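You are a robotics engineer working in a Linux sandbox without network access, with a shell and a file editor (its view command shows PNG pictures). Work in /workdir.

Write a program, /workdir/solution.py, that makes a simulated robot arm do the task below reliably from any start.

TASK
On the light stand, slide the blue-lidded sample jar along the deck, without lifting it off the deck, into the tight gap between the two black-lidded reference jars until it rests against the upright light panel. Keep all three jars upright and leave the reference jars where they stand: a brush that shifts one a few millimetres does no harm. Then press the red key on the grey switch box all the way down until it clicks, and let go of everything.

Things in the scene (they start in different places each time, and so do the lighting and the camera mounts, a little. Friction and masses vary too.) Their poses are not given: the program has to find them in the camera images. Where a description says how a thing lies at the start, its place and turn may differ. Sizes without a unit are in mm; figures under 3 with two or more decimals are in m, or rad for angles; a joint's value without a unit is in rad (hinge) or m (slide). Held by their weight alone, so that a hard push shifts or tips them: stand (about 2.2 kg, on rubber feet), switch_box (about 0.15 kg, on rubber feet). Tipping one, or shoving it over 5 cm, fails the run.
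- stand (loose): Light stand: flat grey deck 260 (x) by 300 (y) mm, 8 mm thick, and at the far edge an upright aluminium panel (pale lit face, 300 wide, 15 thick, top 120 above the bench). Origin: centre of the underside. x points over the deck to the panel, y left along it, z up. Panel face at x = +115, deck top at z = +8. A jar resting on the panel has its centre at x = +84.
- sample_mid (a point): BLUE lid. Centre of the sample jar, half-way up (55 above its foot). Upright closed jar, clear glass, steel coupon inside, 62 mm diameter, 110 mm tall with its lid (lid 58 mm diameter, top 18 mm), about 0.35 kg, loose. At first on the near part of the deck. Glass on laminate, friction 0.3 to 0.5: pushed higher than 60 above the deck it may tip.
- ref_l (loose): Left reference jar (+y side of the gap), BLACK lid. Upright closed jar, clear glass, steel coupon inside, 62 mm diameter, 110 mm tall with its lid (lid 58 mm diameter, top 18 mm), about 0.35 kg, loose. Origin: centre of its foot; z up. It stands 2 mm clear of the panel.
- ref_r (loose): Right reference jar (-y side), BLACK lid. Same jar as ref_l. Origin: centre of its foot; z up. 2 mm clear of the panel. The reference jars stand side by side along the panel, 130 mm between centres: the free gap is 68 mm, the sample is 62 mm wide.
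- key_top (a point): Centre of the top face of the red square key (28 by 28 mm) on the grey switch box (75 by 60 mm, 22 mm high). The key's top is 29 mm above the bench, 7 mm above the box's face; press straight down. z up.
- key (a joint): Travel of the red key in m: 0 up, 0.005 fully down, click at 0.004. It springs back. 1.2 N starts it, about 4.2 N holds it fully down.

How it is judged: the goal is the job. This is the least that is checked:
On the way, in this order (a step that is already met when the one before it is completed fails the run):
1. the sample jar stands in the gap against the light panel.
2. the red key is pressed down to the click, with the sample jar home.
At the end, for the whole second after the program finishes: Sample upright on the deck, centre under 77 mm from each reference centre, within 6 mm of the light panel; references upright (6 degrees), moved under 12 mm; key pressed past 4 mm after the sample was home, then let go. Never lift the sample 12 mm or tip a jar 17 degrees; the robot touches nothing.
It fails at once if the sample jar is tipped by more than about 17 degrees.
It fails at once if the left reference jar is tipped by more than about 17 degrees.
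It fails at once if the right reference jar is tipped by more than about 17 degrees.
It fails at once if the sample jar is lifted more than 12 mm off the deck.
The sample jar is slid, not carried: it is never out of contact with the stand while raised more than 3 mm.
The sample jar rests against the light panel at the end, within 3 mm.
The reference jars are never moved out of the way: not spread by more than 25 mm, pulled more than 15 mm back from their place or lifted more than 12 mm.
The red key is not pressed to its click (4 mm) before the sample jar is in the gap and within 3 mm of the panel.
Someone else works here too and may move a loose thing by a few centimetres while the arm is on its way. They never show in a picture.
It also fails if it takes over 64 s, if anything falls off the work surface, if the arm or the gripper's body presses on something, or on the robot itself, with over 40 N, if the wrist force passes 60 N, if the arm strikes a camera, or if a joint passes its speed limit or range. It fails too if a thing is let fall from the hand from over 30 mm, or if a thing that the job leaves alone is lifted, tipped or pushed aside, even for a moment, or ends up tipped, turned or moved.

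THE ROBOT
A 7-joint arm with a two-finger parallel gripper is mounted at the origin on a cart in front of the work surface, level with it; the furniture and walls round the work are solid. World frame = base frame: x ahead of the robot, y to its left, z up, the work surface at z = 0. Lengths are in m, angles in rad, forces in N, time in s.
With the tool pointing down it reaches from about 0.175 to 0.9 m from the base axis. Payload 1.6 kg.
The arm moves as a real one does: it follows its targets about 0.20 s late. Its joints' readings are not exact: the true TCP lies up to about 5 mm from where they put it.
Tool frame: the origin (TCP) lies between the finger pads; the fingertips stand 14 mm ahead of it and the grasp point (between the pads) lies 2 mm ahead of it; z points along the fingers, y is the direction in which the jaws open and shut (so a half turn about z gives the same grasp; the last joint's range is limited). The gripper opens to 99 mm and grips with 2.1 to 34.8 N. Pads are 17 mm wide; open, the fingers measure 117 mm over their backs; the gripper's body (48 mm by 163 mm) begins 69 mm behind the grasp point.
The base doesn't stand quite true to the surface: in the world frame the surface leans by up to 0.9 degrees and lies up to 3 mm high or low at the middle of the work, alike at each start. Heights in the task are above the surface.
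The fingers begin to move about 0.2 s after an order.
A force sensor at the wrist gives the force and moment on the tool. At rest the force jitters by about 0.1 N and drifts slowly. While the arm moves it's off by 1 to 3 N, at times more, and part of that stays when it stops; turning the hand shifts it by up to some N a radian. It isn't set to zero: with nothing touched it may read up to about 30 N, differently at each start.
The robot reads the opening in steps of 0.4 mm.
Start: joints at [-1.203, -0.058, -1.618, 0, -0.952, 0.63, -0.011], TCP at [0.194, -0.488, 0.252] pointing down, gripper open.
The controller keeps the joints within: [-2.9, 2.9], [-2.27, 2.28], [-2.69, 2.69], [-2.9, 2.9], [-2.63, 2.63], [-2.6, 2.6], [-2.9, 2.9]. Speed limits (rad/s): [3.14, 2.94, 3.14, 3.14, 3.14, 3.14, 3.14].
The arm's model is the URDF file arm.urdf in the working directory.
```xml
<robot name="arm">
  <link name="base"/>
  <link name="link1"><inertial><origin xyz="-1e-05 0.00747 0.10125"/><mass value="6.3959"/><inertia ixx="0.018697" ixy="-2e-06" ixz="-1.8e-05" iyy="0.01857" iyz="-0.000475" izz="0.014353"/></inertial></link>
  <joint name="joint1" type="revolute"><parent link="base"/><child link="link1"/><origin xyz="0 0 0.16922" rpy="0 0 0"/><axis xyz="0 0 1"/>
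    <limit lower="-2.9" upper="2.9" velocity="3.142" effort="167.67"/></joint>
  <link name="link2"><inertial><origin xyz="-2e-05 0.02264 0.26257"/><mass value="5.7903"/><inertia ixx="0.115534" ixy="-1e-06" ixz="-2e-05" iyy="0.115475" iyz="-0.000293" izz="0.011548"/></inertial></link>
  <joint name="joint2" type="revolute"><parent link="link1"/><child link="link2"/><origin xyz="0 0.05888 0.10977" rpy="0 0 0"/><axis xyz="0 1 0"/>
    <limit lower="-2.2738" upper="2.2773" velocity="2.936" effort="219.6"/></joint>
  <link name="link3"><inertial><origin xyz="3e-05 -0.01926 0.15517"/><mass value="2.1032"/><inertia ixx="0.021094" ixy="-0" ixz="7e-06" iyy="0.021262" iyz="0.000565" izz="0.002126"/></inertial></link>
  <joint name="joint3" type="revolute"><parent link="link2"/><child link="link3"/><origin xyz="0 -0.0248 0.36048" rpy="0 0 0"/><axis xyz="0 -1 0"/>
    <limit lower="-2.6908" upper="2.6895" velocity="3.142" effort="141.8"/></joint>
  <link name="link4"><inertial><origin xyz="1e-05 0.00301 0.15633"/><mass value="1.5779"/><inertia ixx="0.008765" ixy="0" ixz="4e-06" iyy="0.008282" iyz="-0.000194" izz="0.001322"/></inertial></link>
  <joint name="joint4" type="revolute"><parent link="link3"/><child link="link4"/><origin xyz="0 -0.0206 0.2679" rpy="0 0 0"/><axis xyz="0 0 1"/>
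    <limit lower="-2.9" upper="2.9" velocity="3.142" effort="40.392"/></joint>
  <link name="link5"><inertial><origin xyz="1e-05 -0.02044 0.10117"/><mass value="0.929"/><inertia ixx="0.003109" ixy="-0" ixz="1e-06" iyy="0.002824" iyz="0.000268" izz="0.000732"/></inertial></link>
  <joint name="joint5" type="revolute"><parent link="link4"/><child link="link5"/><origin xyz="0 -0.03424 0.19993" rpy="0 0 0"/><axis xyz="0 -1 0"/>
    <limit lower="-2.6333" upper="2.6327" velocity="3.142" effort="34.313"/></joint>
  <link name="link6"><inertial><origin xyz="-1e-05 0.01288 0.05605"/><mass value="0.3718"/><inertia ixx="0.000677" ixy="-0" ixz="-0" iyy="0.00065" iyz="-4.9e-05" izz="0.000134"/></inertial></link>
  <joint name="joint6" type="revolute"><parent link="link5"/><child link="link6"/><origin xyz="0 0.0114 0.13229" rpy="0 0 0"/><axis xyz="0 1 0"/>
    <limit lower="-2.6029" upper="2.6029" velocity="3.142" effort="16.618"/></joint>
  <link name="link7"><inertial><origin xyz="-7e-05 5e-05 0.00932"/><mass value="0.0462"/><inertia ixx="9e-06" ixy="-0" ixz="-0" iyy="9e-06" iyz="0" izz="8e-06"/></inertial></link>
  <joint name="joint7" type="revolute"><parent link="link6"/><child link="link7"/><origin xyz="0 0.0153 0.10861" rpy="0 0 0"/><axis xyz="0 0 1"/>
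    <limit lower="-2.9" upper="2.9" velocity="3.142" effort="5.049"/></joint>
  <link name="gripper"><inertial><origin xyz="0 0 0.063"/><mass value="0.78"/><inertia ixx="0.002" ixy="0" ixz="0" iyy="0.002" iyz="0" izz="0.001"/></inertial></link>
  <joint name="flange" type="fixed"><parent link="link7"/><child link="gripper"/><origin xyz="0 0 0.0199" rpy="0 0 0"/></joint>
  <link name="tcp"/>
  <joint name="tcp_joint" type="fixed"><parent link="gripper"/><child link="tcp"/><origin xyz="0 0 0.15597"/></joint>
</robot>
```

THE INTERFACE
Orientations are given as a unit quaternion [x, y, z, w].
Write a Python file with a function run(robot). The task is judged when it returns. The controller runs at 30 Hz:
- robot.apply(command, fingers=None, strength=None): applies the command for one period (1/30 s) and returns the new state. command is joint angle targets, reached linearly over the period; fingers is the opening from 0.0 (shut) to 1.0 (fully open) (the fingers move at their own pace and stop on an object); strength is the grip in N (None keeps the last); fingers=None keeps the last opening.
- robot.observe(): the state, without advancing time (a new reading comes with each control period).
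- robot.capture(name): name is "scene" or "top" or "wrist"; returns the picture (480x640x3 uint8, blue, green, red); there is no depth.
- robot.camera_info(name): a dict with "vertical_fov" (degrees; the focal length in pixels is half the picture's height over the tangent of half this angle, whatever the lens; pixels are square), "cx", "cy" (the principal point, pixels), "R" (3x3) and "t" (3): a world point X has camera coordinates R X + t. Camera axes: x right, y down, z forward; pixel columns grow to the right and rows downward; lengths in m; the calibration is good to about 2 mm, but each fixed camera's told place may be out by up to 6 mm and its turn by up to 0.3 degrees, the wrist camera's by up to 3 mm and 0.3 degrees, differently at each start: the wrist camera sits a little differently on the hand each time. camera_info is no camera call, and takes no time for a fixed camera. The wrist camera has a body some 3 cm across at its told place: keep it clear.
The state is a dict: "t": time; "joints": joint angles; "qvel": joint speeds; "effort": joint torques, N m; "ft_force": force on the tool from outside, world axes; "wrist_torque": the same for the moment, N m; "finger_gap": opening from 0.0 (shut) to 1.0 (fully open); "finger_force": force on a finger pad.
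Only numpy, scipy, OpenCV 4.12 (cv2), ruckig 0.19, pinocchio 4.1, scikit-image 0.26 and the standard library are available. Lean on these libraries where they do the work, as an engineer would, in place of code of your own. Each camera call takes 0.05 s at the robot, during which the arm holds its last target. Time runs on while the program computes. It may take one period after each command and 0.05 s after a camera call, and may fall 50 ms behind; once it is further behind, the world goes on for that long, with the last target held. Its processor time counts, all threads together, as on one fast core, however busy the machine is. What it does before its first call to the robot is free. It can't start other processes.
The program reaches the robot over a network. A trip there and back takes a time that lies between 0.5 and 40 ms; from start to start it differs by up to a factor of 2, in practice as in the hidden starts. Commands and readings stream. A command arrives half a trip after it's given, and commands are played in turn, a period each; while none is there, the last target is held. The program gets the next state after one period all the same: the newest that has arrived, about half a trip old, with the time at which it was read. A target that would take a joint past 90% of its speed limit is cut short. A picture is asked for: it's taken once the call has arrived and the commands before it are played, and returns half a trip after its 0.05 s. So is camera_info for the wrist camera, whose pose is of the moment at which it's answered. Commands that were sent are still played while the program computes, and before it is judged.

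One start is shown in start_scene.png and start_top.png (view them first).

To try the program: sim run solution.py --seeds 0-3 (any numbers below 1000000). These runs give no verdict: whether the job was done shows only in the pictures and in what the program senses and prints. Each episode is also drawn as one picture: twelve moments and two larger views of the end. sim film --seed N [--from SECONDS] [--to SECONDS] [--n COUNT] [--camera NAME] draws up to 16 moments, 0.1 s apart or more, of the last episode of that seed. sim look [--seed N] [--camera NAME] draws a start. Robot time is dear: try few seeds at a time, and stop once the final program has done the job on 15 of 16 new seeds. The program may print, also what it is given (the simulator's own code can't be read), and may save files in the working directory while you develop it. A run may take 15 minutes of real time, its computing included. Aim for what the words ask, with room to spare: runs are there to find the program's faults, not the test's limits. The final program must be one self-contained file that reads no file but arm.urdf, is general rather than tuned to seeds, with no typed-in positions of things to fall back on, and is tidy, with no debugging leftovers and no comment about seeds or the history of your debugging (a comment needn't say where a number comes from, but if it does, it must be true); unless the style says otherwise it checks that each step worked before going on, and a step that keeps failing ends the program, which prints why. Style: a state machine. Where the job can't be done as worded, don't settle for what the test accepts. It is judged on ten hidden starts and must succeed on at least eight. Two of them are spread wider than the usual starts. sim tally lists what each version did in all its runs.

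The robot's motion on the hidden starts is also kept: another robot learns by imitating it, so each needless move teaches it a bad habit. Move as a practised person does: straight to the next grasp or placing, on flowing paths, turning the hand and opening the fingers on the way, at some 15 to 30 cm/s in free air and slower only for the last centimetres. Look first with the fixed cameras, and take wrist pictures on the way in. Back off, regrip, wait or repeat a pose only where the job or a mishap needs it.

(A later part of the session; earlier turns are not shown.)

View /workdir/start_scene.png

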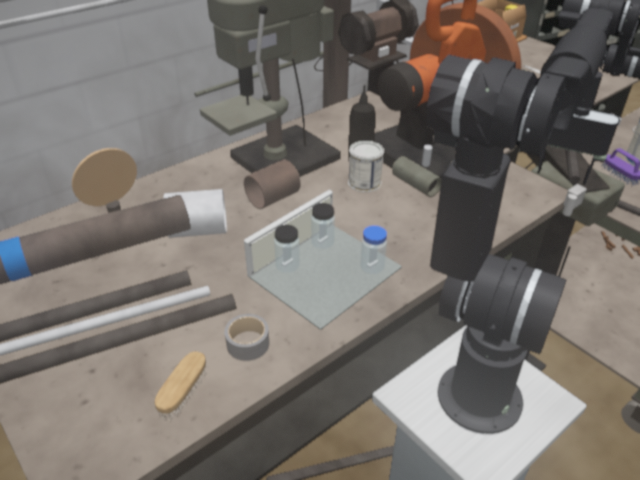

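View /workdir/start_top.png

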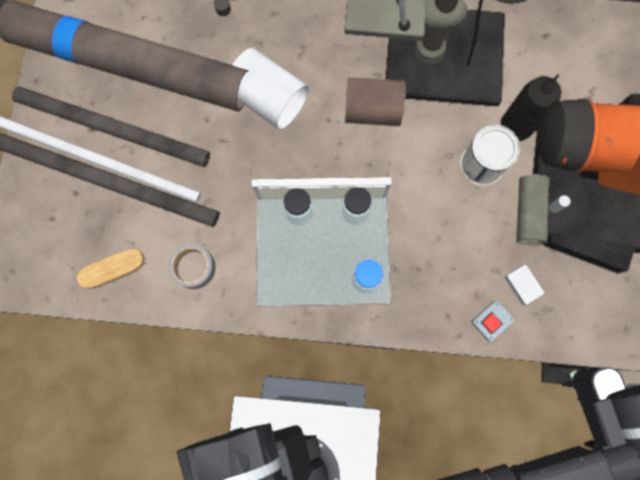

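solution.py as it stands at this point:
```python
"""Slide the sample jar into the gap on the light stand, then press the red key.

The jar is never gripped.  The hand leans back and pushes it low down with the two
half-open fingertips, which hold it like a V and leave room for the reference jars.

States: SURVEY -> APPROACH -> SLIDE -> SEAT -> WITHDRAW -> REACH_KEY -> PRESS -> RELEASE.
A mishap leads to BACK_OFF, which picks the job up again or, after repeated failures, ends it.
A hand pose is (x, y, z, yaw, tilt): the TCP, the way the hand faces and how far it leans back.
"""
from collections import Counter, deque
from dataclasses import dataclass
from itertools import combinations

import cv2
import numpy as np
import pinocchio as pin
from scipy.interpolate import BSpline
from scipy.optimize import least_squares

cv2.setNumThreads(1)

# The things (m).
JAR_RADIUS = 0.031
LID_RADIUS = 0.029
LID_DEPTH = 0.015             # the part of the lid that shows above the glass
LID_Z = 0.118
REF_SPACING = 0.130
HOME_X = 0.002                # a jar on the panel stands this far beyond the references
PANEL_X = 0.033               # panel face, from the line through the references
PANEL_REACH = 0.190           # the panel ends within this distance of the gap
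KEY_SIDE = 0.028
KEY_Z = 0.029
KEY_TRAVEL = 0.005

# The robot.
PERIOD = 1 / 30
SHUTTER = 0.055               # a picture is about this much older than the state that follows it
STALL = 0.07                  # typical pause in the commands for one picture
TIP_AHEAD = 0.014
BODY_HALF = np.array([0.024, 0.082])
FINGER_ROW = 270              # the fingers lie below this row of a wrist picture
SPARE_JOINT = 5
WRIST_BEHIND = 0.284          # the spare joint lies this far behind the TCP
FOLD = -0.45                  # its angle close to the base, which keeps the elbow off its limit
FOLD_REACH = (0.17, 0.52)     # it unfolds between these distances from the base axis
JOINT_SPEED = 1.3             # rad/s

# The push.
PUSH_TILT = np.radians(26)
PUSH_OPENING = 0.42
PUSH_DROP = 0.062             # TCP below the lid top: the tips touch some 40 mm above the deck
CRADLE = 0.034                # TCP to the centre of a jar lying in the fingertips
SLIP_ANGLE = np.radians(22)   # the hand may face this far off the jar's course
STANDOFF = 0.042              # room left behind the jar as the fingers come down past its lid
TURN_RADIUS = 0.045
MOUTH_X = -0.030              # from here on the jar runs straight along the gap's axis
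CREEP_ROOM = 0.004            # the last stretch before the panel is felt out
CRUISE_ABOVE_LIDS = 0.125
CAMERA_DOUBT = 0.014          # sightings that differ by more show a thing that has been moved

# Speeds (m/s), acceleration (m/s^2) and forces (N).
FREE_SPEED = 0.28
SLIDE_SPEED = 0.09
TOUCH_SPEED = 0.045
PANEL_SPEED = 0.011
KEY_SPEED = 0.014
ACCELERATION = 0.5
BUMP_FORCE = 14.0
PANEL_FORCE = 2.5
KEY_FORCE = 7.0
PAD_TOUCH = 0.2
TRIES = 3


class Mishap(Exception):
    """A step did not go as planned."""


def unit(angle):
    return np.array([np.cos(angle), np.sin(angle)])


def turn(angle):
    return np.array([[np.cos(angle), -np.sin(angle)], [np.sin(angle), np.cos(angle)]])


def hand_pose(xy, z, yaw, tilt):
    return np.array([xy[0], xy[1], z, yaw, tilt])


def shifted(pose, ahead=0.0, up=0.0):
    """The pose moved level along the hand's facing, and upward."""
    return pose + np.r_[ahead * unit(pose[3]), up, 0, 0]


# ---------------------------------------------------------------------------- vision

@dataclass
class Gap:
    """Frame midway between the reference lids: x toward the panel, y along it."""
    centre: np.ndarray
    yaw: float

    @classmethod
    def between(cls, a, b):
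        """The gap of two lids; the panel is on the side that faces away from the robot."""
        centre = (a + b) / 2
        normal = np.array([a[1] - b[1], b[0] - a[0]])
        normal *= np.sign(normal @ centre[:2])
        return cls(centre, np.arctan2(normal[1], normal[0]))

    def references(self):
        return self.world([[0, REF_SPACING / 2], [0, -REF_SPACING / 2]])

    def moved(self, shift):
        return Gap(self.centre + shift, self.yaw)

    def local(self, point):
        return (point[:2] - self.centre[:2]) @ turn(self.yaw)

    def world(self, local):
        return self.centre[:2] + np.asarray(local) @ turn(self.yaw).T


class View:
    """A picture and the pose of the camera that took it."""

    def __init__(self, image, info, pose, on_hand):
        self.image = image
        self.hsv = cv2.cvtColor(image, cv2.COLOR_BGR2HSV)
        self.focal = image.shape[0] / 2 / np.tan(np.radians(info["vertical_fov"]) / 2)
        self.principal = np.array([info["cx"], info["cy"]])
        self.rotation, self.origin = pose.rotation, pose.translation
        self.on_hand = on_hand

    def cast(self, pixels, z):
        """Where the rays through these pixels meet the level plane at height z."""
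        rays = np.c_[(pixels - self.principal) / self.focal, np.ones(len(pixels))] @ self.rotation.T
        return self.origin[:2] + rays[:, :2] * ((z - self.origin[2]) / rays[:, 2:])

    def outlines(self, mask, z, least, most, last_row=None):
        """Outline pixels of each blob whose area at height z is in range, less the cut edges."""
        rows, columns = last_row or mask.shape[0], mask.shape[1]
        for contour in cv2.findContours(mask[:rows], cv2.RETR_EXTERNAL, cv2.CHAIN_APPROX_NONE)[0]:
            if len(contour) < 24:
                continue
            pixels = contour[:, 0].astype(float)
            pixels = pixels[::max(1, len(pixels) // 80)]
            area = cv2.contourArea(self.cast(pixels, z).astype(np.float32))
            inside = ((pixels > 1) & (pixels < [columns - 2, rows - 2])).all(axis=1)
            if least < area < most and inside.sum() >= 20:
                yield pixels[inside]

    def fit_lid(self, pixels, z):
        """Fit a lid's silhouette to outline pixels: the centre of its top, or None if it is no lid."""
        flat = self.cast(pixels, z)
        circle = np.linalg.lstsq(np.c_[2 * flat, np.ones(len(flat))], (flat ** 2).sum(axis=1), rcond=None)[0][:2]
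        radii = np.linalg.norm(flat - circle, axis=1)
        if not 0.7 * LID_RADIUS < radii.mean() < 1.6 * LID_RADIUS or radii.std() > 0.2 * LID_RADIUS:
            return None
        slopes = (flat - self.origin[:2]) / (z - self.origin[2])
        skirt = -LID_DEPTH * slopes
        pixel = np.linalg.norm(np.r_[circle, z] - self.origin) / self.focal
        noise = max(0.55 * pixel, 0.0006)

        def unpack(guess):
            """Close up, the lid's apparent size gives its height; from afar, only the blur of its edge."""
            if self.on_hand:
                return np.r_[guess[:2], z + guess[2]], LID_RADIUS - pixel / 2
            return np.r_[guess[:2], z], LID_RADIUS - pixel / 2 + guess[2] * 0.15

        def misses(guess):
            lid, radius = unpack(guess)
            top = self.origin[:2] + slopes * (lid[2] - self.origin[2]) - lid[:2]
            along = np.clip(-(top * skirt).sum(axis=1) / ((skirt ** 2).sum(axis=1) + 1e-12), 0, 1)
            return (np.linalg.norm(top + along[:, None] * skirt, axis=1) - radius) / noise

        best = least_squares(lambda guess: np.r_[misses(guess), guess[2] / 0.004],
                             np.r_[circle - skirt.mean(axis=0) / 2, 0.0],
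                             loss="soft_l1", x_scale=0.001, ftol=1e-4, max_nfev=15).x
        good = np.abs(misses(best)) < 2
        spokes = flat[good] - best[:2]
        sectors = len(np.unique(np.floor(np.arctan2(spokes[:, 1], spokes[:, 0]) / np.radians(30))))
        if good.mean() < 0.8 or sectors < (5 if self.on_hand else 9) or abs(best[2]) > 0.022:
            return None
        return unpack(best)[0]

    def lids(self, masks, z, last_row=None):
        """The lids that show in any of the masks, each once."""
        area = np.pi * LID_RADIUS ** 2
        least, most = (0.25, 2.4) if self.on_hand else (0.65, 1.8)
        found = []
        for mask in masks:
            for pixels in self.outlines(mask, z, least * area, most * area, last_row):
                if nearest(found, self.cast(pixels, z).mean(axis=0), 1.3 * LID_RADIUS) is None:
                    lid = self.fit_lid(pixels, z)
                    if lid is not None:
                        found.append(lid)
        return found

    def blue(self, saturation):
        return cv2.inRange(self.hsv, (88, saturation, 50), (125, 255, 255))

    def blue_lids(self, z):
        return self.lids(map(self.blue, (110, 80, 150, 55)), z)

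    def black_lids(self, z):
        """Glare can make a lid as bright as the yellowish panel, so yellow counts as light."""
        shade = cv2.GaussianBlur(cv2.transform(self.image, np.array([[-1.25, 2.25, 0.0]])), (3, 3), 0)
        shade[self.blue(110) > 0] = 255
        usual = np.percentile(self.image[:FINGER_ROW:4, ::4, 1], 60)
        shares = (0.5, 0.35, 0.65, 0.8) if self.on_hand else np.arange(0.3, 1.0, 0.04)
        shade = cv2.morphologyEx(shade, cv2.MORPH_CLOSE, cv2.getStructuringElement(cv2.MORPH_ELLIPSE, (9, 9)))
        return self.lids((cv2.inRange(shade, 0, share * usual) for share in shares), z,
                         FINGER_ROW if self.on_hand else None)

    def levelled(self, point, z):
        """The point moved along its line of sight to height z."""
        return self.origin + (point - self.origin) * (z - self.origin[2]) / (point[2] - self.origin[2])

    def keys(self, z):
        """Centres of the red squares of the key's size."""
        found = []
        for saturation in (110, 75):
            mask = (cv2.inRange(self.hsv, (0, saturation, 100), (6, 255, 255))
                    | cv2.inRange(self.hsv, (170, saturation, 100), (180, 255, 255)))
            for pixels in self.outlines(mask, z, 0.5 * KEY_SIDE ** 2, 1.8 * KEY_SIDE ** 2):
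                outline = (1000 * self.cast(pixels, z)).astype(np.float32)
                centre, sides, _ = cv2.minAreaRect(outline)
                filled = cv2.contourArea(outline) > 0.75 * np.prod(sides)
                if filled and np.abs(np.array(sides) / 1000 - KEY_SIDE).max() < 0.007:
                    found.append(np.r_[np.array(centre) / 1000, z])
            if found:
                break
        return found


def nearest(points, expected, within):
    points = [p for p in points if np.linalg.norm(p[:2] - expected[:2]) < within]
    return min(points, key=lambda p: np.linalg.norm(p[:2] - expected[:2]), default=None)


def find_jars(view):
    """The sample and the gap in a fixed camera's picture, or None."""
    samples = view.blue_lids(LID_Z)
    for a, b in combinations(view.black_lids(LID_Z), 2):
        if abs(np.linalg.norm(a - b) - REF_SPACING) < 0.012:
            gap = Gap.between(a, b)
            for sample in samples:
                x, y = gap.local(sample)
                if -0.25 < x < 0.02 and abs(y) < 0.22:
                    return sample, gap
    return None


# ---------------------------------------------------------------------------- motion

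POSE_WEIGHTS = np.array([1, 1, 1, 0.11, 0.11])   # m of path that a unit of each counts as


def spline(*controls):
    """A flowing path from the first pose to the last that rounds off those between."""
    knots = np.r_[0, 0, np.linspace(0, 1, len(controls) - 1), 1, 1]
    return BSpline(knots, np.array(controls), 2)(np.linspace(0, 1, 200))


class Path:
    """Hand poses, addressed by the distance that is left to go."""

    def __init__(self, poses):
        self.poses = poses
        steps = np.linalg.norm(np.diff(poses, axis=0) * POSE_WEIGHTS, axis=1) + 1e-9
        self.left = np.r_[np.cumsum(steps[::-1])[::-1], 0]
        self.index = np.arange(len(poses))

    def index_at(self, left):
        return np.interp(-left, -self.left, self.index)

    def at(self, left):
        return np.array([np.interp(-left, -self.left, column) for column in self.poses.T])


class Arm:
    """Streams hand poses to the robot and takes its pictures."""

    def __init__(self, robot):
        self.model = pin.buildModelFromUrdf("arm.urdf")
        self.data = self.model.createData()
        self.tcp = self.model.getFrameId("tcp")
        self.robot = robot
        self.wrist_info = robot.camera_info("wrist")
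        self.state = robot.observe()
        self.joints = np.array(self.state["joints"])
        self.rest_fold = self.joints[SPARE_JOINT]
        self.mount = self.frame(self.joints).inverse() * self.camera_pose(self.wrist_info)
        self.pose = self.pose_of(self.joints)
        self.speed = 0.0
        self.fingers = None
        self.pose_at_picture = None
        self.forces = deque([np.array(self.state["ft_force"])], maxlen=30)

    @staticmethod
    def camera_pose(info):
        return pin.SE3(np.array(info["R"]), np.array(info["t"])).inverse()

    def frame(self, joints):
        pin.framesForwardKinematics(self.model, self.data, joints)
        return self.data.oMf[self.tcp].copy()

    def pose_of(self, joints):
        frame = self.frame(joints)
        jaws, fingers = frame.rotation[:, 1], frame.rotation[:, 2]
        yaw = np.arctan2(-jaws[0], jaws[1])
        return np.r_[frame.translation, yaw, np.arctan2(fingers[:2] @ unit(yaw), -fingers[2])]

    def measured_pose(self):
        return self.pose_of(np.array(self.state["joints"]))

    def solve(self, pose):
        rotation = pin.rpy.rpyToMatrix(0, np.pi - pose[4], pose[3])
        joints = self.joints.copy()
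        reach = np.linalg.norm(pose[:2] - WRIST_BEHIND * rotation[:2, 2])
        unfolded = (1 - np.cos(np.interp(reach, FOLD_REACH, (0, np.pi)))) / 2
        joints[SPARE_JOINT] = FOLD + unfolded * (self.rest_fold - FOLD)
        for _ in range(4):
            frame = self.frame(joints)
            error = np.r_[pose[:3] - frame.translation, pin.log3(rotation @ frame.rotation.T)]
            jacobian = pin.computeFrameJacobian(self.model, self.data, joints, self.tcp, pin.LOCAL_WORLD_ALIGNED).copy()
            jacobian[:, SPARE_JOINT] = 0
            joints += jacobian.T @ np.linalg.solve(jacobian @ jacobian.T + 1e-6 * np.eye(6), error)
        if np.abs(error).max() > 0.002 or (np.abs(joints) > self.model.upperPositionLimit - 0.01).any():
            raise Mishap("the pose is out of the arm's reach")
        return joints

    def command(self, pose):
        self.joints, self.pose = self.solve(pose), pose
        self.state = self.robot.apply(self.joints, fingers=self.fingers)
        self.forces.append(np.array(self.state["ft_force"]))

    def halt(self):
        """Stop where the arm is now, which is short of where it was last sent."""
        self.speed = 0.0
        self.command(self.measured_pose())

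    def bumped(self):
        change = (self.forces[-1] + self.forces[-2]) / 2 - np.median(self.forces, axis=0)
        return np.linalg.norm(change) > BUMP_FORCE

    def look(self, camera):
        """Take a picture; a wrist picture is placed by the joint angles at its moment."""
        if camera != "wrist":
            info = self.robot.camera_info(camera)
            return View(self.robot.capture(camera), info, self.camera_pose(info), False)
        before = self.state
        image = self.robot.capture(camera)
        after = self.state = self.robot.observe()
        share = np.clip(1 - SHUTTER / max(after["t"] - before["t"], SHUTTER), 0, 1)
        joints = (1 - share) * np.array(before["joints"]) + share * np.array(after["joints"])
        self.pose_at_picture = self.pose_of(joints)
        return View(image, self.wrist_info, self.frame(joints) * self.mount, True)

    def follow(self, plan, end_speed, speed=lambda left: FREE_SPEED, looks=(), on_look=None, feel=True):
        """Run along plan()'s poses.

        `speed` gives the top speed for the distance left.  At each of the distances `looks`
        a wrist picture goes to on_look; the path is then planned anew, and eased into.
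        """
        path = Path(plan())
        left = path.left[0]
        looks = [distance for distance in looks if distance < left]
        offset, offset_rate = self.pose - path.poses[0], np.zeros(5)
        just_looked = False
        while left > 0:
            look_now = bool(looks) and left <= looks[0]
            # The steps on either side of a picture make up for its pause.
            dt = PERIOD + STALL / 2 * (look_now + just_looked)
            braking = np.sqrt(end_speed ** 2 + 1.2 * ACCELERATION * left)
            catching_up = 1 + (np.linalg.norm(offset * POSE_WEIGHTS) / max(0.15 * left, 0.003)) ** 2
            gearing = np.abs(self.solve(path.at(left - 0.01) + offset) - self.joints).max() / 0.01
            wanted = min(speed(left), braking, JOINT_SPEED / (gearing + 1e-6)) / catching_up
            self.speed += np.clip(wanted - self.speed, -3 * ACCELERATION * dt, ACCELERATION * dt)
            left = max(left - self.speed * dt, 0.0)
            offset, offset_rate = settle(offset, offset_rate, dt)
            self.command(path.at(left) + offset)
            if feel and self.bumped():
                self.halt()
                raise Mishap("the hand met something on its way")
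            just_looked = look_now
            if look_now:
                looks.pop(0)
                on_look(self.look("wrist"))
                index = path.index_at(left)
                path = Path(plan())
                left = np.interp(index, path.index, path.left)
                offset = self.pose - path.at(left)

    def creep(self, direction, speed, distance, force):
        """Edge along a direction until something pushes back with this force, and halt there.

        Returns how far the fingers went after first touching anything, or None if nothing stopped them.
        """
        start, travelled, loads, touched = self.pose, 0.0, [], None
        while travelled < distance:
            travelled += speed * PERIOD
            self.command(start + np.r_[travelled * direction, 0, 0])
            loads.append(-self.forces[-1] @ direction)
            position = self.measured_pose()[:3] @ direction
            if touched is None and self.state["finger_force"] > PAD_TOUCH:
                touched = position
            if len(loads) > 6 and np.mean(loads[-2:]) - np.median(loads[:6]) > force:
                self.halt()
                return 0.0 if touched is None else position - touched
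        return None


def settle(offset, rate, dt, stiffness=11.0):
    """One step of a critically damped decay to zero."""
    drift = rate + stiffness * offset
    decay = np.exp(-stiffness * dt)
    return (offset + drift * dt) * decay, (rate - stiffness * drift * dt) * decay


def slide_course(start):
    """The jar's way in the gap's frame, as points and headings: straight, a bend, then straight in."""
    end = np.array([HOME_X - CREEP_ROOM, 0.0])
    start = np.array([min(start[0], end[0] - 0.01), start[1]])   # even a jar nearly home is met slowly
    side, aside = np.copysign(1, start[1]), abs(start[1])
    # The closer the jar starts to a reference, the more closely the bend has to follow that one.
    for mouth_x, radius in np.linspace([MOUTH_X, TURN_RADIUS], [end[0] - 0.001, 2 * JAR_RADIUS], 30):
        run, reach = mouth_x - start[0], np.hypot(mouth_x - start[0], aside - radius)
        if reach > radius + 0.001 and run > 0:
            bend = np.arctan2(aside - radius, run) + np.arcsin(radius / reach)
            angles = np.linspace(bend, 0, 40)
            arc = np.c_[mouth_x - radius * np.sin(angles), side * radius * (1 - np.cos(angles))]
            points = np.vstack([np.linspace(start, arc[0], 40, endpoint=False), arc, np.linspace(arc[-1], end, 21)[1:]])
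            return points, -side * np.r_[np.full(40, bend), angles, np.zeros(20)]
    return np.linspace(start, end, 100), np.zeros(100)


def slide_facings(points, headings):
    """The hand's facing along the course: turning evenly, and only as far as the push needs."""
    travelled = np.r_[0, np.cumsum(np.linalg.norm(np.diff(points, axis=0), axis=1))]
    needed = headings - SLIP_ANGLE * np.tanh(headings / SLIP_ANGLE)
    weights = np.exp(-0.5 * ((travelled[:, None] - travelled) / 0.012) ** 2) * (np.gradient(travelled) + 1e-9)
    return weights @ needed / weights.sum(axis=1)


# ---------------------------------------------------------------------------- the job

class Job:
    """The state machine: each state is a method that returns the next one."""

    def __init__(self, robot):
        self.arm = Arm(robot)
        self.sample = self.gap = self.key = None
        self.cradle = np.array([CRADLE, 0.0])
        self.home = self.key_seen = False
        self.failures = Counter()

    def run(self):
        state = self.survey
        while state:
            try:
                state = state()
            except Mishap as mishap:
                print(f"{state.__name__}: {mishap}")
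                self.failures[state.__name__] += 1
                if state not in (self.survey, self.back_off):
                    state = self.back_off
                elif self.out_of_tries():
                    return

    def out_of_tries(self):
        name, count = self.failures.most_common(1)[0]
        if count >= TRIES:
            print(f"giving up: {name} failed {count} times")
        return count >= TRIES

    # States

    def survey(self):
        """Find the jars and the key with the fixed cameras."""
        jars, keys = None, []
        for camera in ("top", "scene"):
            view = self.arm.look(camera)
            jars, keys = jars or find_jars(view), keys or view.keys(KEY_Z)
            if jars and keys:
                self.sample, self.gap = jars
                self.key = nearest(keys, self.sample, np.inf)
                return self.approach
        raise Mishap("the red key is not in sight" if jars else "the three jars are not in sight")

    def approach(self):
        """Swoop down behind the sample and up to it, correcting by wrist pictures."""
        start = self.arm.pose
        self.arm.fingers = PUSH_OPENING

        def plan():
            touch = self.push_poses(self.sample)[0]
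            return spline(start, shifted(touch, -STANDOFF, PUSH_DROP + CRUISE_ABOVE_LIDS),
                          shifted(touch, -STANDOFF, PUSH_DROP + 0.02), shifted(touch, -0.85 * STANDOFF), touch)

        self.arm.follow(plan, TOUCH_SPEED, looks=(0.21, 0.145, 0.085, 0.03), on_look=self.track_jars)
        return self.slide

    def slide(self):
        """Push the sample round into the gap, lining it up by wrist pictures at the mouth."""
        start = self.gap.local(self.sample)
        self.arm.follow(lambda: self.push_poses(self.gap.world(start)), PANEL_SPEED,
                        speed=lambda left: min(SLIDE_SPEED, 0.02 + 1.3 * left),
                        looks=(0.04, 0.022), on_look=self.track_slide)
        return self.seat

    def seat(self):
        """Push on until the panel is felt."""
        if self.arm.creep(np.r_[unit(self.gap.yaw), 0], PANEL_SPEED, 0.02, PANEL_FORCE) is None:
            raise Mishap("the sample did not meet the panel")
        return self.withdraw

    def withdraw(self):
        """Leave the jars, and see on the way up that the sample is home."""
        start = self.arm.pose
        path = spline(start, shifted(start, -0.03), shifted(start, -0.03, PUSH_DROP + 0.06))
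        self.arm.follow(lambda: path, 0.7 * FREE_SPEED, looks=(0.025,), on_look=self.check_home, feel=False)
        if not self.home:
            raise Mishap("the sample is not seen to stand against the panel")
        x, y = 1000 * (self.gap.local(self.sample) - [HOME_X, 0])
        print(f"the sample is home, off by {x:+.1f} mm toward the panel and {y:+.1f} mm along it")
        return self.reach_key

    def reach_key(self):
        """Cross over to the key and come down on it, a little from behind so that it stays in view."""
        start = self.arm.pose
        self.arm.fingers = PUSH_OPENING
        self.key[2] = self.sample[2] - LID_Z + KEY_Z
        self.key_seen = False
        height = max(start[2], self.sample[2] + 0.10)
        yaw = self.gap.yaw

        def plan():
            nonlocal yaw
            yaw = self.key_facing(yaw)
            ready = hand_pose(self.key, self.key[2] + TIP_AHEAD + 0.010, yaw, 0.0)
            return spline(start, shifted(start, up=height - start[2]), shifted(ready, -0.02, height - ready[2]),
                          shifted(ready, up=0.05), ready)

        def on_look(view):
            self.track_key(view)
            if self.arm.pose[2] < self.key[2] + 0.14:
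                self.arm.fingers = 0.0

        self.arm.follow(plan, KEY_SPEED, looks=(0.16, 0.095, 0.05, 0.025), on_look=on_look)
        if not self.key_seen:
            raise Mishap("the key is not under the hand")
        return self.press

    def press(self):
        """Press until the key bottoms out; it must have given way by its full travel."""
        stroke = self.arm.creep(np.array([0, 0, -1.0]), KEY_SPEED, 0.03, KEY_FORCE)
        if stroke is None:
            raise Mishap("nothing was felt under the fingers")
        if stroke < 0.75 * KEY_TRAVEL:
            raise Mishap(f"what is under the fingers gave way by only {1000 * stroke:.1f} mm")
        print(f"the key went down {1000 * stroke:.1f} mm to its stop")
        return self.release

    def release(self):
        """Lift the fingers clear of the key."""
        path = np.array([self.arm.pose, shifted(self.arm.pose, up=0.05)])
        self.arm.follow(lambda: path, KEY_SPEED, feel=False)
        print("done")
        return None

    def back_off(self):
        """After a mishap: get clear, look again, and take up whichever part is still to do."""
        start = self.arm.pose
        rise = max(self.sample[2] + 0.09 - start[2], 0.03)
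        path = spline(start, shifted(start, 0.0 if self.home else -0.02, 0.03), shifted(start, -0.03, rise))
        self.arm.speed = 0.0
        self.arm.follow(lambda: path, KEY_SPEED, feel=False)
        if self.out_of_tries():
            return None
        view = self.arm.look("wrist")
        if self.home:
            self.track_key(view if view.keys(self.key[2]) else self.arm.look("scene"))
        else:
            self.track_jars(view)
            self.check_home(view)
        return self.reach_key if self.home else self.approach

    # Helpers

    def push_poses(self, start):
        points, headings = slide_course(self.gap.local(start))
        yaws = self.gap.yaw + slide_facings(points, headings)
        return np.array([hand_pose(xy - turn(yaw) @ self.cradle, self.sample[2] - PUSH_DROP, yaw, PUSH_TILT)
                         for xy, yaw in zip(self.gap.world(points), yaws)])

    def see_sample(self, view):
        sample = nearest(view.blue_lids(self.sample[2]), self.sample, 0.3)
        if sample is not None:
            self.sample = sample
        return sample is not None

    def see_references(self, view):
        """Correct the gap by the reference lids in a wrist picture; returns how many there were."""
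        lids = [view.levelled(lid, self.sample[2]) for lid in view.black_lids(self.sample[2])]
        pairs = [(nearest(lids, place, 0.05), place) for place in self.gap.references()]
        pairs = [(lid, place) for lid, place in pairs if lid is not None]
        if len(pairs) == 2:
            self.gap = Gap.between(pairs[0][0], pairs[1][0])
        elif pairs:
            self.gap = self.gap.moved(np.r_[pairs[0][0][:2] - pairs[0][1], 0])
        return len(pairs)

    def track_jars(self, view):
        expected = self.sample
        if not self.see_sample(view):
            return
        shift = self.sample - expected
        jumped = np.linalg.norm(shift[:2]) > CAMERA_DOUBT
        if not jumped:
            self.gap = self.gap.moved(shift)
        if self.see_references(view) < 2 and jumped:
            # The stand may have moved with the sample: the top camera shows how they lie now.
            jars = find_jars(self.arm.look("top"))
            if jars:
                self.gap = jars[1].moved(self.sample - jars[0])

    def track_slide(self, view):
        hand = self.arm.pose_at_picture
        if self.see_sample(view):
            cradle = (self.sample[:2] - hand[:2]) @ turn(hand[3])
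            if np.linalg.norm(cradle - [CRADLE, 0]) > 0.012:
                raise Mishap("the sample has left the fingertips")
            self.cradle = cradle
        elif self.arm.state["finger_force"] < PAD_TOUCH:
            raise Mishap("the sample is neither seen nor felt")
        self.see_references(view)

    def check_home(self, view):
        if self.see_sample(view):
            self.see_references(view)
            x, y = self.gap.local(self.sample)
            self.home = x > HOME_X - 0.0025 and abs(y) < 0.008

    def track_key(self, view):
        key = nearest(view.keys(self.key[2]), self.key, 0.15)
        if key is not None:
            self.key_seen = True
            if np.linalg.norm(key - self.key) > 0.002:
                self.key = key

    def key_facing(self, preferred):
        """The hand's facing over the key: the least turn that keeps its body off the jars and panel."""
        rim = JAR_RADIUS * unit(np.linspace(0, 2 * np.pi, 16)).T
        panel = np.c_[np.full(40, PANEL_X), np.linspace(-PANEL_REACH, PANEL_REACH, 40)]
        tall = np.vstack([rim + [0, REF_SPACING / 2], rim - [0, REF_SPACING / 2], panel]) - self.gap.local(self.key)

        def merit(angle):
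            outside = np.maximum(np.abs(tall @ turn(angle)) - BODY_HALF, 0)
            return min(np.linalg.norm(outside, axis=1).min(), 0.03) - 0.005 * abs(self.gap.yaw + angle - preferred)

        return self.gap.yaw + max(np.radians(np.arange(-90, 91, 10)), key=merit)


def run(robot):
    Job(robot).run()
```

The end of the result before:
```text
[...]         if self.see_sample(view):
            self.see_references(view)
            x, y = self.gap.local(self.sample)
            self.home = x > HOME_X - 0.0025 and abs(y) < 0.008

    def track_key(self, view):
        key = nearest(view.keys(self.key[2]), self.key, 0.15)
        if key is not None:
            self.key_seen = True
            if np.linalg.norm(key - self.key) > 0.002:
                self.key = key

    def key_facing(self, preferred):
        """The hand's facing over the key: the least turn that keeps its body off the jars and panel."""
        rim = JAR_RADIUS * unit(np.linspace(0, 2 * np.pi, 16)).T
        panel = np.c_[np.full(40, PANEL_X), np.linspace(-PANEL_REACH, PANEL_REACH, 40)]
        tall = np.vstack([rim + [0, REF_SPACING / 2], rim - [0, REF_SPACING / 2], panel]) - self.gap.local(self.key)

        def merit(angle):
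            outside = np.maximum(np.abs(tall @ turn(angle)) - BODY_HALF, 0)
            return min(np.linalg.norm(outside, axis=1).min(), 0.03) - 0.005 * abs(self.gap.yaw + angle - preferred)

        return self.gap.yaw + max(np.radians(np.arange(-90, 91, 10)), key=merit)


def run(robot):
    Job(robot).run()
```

```bash
cd /workdir; python3 - <<'E'
s=open('solution.py').read()
def rep(a,b):
    global s
    assert s.count(a)==1,a
    s=s.replace(a,b)
rep('''        self.key[2] = self.sample[2] - LID_Z + KEY_Z
''','')
rep('self.key[2] + TIP_AHEAD + 0.010','KEY_Z + TIP_AHEAD + KEY_ROOM')
rep('''CRUISE_ABOVE_LIDS = 0.125
''','''KEY_ROOM = 0.010              # and so is the last stretch above the key
CRUISE_ABOVE_LIDS = 0.125
''')
rep('# The push.','# The paths (m, rad).')
rep('may face this far','may face about this far')
s=s.replace('self.key[2]','KEY_Z')
rep('''        usual = np.percentile(self.image[:FINGER_ROW:4, ::4, 1], 60)
        shares = (0.5, 0.35, 0.65, 0.8) if self.on_hand else np.arange(0.3, 1.0, 0.04)
        shade = cv2.morphologyEx(shade, cv2.MORPH_CLOSE, cv2.getStructuringElement(cv2.MORPH_ELLIPSE, (9, 9)))
''','''        # Wipe out thin dark lines, such as the panel's frame, that would join on to a lid.
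        shade = cv2.morphologyEx(shade, cv2.MORPH_CLOSE, cv2.getStructuringElement(cv2.MORPH_ELLIPSE, (9, 9)))
        usual = np.percentile(self.image[:FINGER_ROW:4, ::4, 1], 60)
        shares = (0.5, 0.35, 0.65, 0.8) if self.on_hand else np.arange(0.3, 1.0, 0.04)
''')
rep('''            catching_up = 1''','''            # Slow down while a correction is still large for the way that is left, and for fast joints.
            catching_up = 1''')
rep('''    def track_jars(self, view):
''','''    def track_jars(self, view):
        """Follow the jars on the way in; a small shift of the sample is the cameras' error, shared by the gap."""
''')
rep('''    def track_slide(self, view):
''','''    def track_slide(self, view):
        """Measure where the jar lies in the hand, and the gap in the same picture, so that errors cancel."""
''')
open('solution.py','w').write(s)
E
python3 dev/dry.py | tail -5; sim run solution.py --seeds 1000-1007
```

```text
[[ 2.17  1.1   5.7   1.36  1.    2.09  0.24  0.44  0.55 65.03  0.  ]
 [ 2.4   1.67  6.97  1.67  1.07  2.27  0.39  0.73  9.82 65.03  0.67]
 [ 2.82  2.43  7.83  1.88  1.3   2.38  0.54  1.33 26.42 65.03 24.71]
 [ 3.44  3.2   9.2   2.4   1.56  2.46  0.69  2.02 28.06 65.03 65.31]
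 [ 4.37  3.73 11.    2.71  1.77  2.62  1.07  2.43 29.67 65.03 86.42]]
seed 1000: ran (13.33 s)
  peaks (forces smoothed over 0.04 s; joint_speed as a share of its limit): {'wrist_N': 19.86, 'joint_speed': 0.41}
  printed:
    the sample is home, off by +0.2 mm toward the panel and -0.5 mm along it
    the key went down 5.0 mm to its stop
    done
seed 1001: ran (11.68 s)
  peaks (forces smoothed over 0.04 s; joint_speed as a share of its limit): {'wrist_N': 15.53, 'joint_speed': 0.45}
  printed:
    the sample is home, off by +0.3 mm toward the panel and +0.1 mm along it
    the key went down 5.2 mm to its stop
    done
seed 1002: ran (12.69 s)
  peaks (forces smoothed over 0.04 s; joint_speed as a share of its limit): {'wrist_N': 19.24, 'joint_speed': 0.29}
  printed:
    the sample is home, off by +0.7 mm toward the panel and -0.2 mm along it
    the key went down 5.3 mm to its stop
    done
seed 1003: ran (12.63 s)
  peaks (forces smoothed over 0.04 s; joint_speed as a share of its limit): {'wrist_N': 18.94, 'joint_speed': 0.38}
  printed:
    the sample is home, off by +0.2 mm toward the panel and +0.1 mm along it
    the key went down 5.4 mm to its stop
    done
seed 1004: ran (12.03 s, 0.05 s of it while the program computed)
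  peaks (forces smoothed over 0.04 s; joint_speed as a share of its limit): {'wrist_N': 19.96, 'joint_speed': 0.28}
  printed:
    the sample is home, off by +0.2 mm toward the panel and -0.4 mm along it
    the key went down 5.3 mm to its stop
    done
seed 1005: ran (13.54 s)
  peaks (forces smoothed over 0.04 s; joint_speed as a share of its limit): {'wrist_N': 18.83, 'joint_speed': 0.42}
  printed:
    the sample is home, off by +0.6 mm toward the panel and -0.3 mm along it
    the key went down 4.9 mm to its stop
    done
seed 1006: ran (12.4 s)
  peaks (forces smoothed over 0.04 s; joint_speed as a share of its limit): {'wrist_N': 19.23, 'joint_speed': 0.41}
  printed:
    the sample is home, off by +0.1 mm toward the panel and -0.7 mm along it
    the key went down 5.0 mm to its stop
    done
seed 1007: ran (12.03 s)
  peaks (forces smoothed over 0.04 s; joint_speed as a share of its limit): {'wrist_N': 19.48, 'joint_speed': 0.28}
  printed:
    the sample is home, off by +0.2 mm toward the panel and -0.6 mm along it
    the key went down 5.2 mm to its stop
    done
seed 1000 drawn, picture: /workdir/pics/film_28_1000.png
seed 1001 drawn, picture: /workdir/pics/film_28_1001.png
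seed 1002 drawn, picture: /workdir/pics/film_28_1002.png
seed 1003 drawn, picture: /workdir/pics/film_28_1003.png
seed 1004 drawn, picture: /workdir/pics/film_28_1004.png
seed 1005 drawn, picture: /workdir/pics/film_28_1005.png
seed 1006 drawn, picture: /workdir/pics/film_28_1006.png
seed 1007 drawn, picture: /workdir/pics/film_28_1007.png
8 run
```

```bash
cd /workdir; sim run solution.py --seeds 1008-1015; sim tally; python3 -c "
import cv2,glob,numpy as np
im=[cv2.imread(sorted(glob.glob(f'pics/film_*_{s}.png'))[-1])[675+70:675+340,600+90:600+540] for s in range(1000,1016)]
cv2.imwrite('/tmp/m.png',np.vstack([np.hstack(im[i:i+4]) for i in range(0,16,4)]))"; sim film --seed 1005 --from 2.8 --to 8.5 --n 16 --camera scene
```

View /tmp/m.png

```text
seed 1008: ran (11.69 s)
  peaks (forces smoothed over 0.04 s; joint_speed as a share of its limit): {'wrist_N': 16.56, 'joint_speed': 0.3}
  printed:
    the sample is home, off by +0.2 mm toward the panel and -0.1 mm along it
    the key went down 4.9 mm to its stop
    done
seed 1009: ran (12.34 s)
  peaks (forces smoothed over 0.04 s; joint_speed as a share of its limit): {'wrist_N': 18.7, 'joint_speed': 0.41}
  printed:
    the sample is home, off by +0.1 mm toward the panel and -0.7 mm along it
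    the key went down 5.0 mm to its stop
    done
seed 1010: ran (12.77 s)
  peaks (forces smoothed over 0.04 s; joint_speed as a share of its limit): {'wrist_N': 19.1, 'joint_speed': 0.38}
  printed:
    the sample is home, off by +1.1 mm toward the panel and +0.0 mm along it
    the key went down 5.2 mm to its stop
    done
seed 1011: ran (12.75 s)
  peaks (forces smoothed over 0.04 s; joint_speed as a share of its limit): {'wrist_N': 18.14, 'joint_speed': 0.41}
  printed:
    the sample is home, off by +0.1 mm toward the panel and -0.5 mm along it
    the key went down 5.2 mm to its stop
    done
seed 1012: ran (12.67 s)
  peaks (forces smoothed over 0.04 s; joint_speed as a share of its limit): {'wrist_N': 17.9, 'joint_speed': 0.29}
  printed:
    the sample is home, off by +0.2 mm toward the panel and +0.1 mm along it
    the key went down 5.3 mm to its stop
    done
seed 1013: ran (12.3 s)
  peaks (forces smoothed over 0.04 s; joint_speed as a share of its limit): {'wrist_N': 19.8, 'joint_speed': 0.31}
  printed:
    the sample is home, off by +0.1 mm toward the panel and -0.6 mm along it
    the key went down 5.2 mm to its stop
    done
seed 1014: ran (12.03 s)
  peaks (forces smoothed over 0.04 s; joint_speed as a share of its limit): {'wrist_N': 18.11, 'joint_speed': 0.27}
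  printed:
    the sample is home, off by +0.6 mm toward the panel and -0.2 mm along it
    the key went down 5.2 mm to its stop
    done
seed 1015: ran (13.92 s)
  peaks (forces smoothed over 0.04 s; joint_speed as a share of its limit): {'wrist_N': 17.3, 'joint_speed': 0.41}
  printed:
    the sample is home, off by +0.2 mm toward the panel and -0.4 mm along it
    the key went down 5.3 mm to its stop
    done
seed 1008 drawn, picture: /workdir/pics/film_36_1008.png
seed 1009 drawn, picture: /workdir/pics/film_36_1009.png
seed 1010 drawn, picture: /workdir/pics/film_36_1010.png
seed 1011 drawn, picture: /workdir/pics/film_36_1011.png
seed 1012 drawn, picture: /workdir/pics/film_36_1012.png
seed 1013 drawn, picture: /workdir/pics/film_36_1013.png
seed 1014 drawn, picture: /workdir/pics/film_36_1014.png
seed 1015 drawn, picture: /workdir/pics/film_36_1015.png
8 run
version 1, dev/probe.py: 2 runs, on seeds 0-1; peak wrist force 0 N, highest fall 0 mm, largest shift of a thing to be left alone 0 mm
version 2, dev/probe2.py: 1 runs, on seeds 0; peak wrist force 1 N, highest fall 0 mm, largest shift of a thing to be left alone 0 mm
version 3, dev/wrap.py: 2 runs, on seeds 0-1; peak wrist force 18 N, highest fall 0 mm, largest shift of a thing to be left alone 0 mm
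version 4, dev/wrap.py: 10 runs, on seeds 2-9,31,41; peak wrist force 20 N, highest fall 0 mm, largest shift of a thing to be left alone 0 mm
version 5, dev/injA.py: 2 runs, on seeds 28; peak wrist force 20 N, highest fall 0 mm, largest shift of a thing to be left alone 0 mm
version 6, dev/injB.py: 1 runs, on seeds 30; peak wrist force 19 N, highest fall 0 mm, largest shift of a thing to be left alone 0 mm
version 7, dev/injC.py: 2 runs, on seeds 40,52; peak wrist force 24 N, highest fall 0 mm, largest shift of a thing to be left alone 0 mm
version 8, solution.py as it stands: 16 runs, on seeds 1000-1015; peak wrist force 20 N, highest fall 0 mm, largest shift of a thing to be left alone 0 mm
picture: /workdir/pics/part_0_1005.png
```

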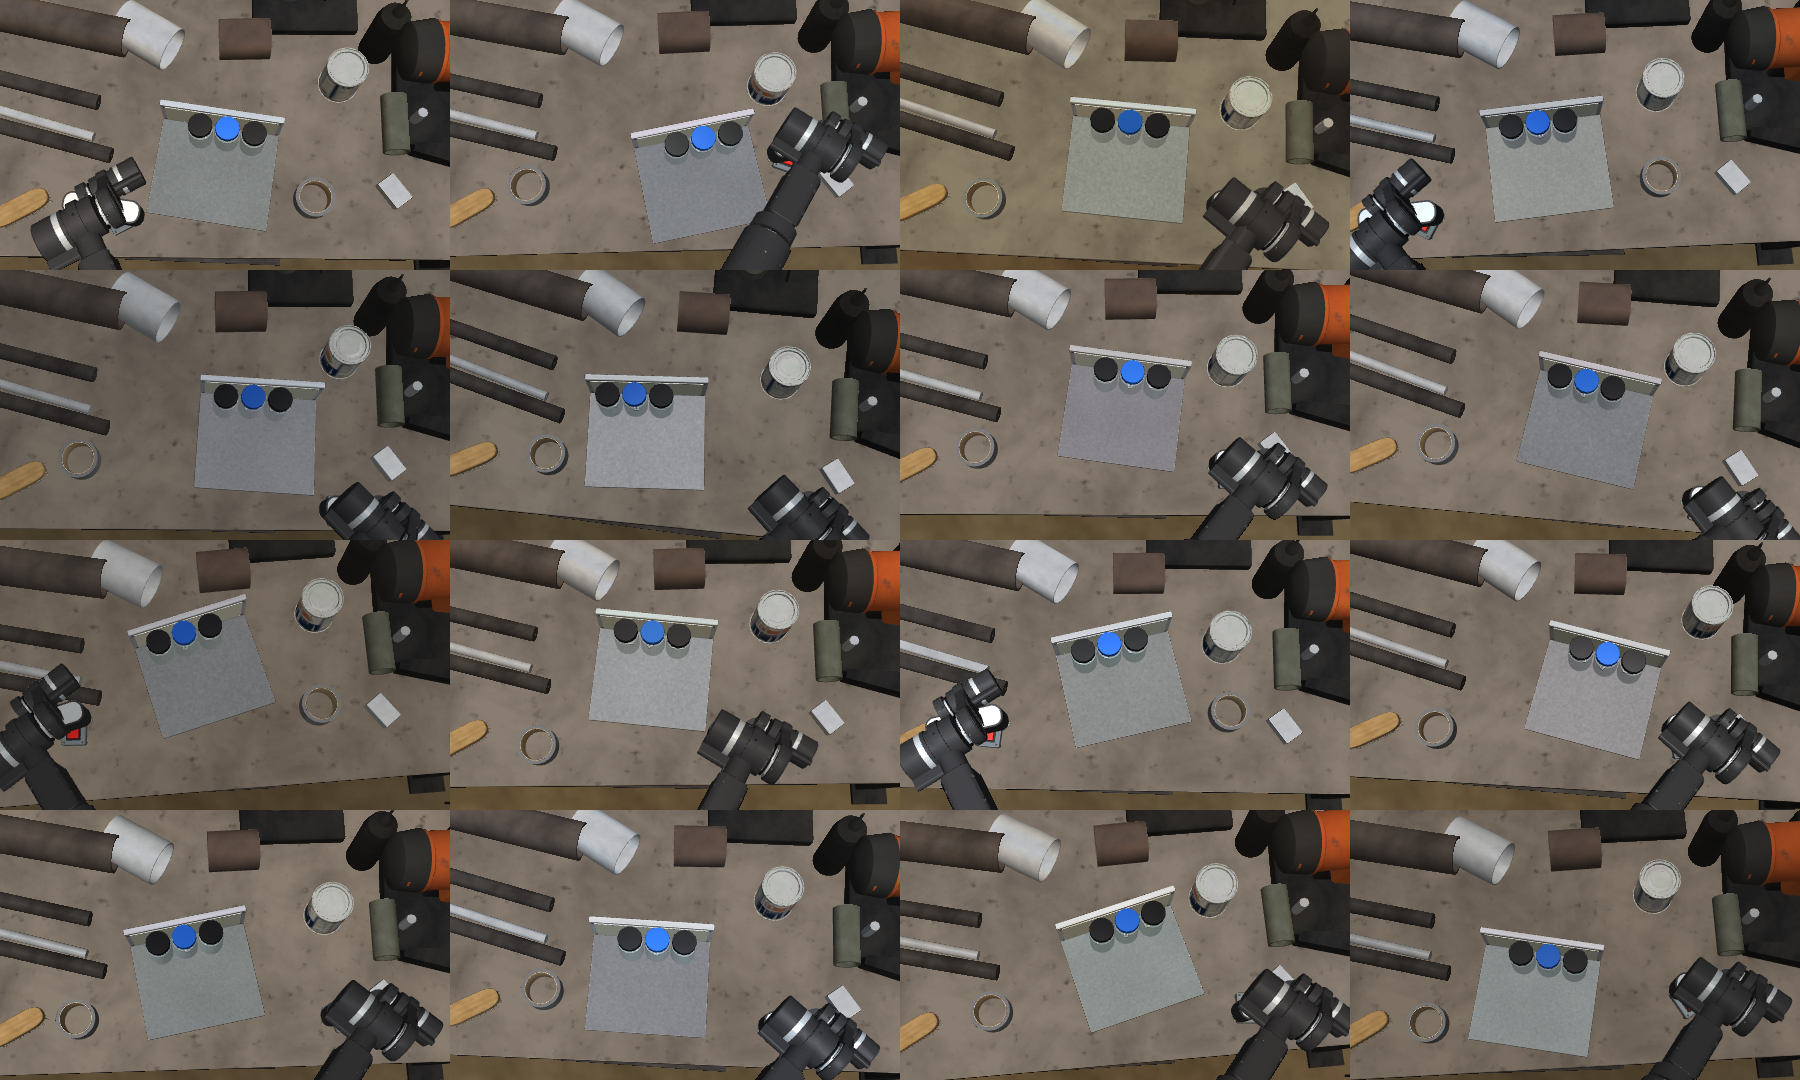

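View /workdir/pics/part_0_1005.png

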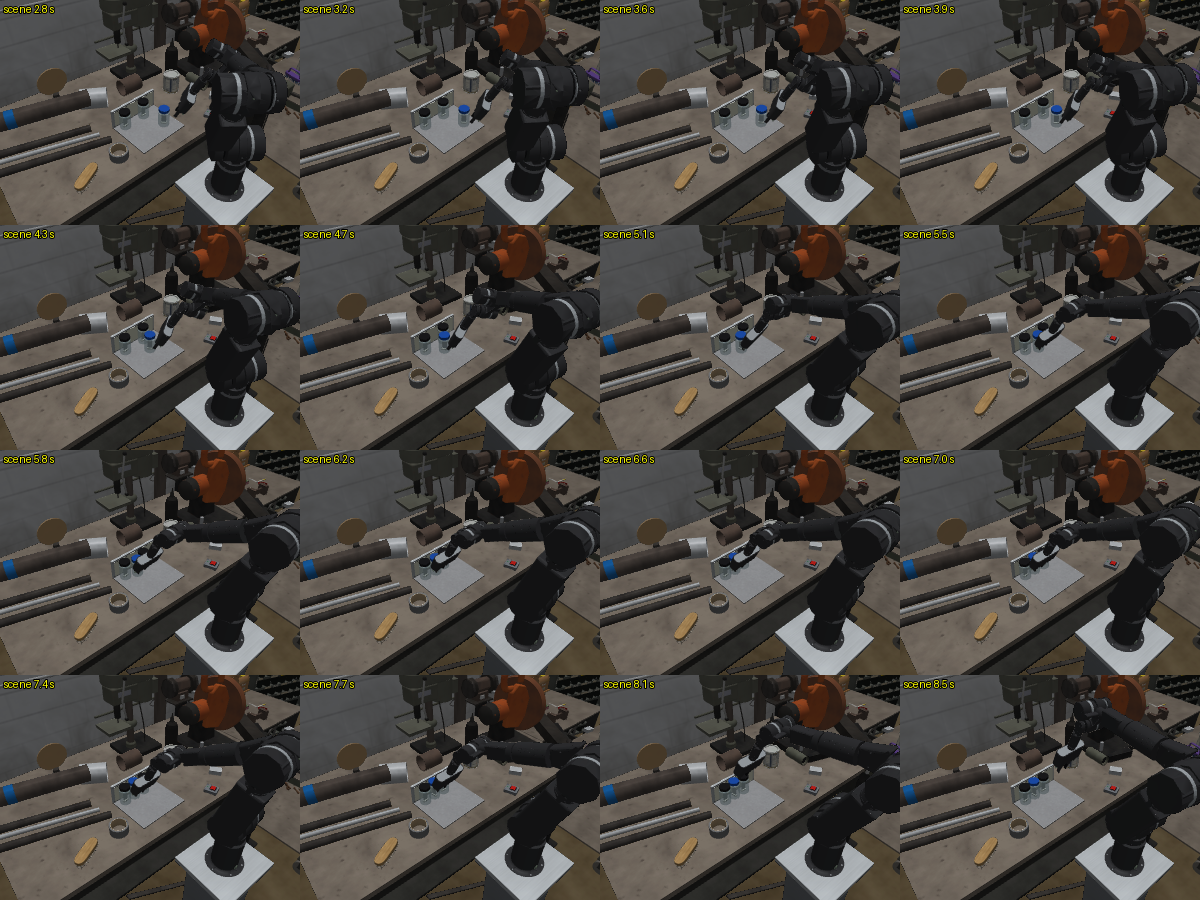

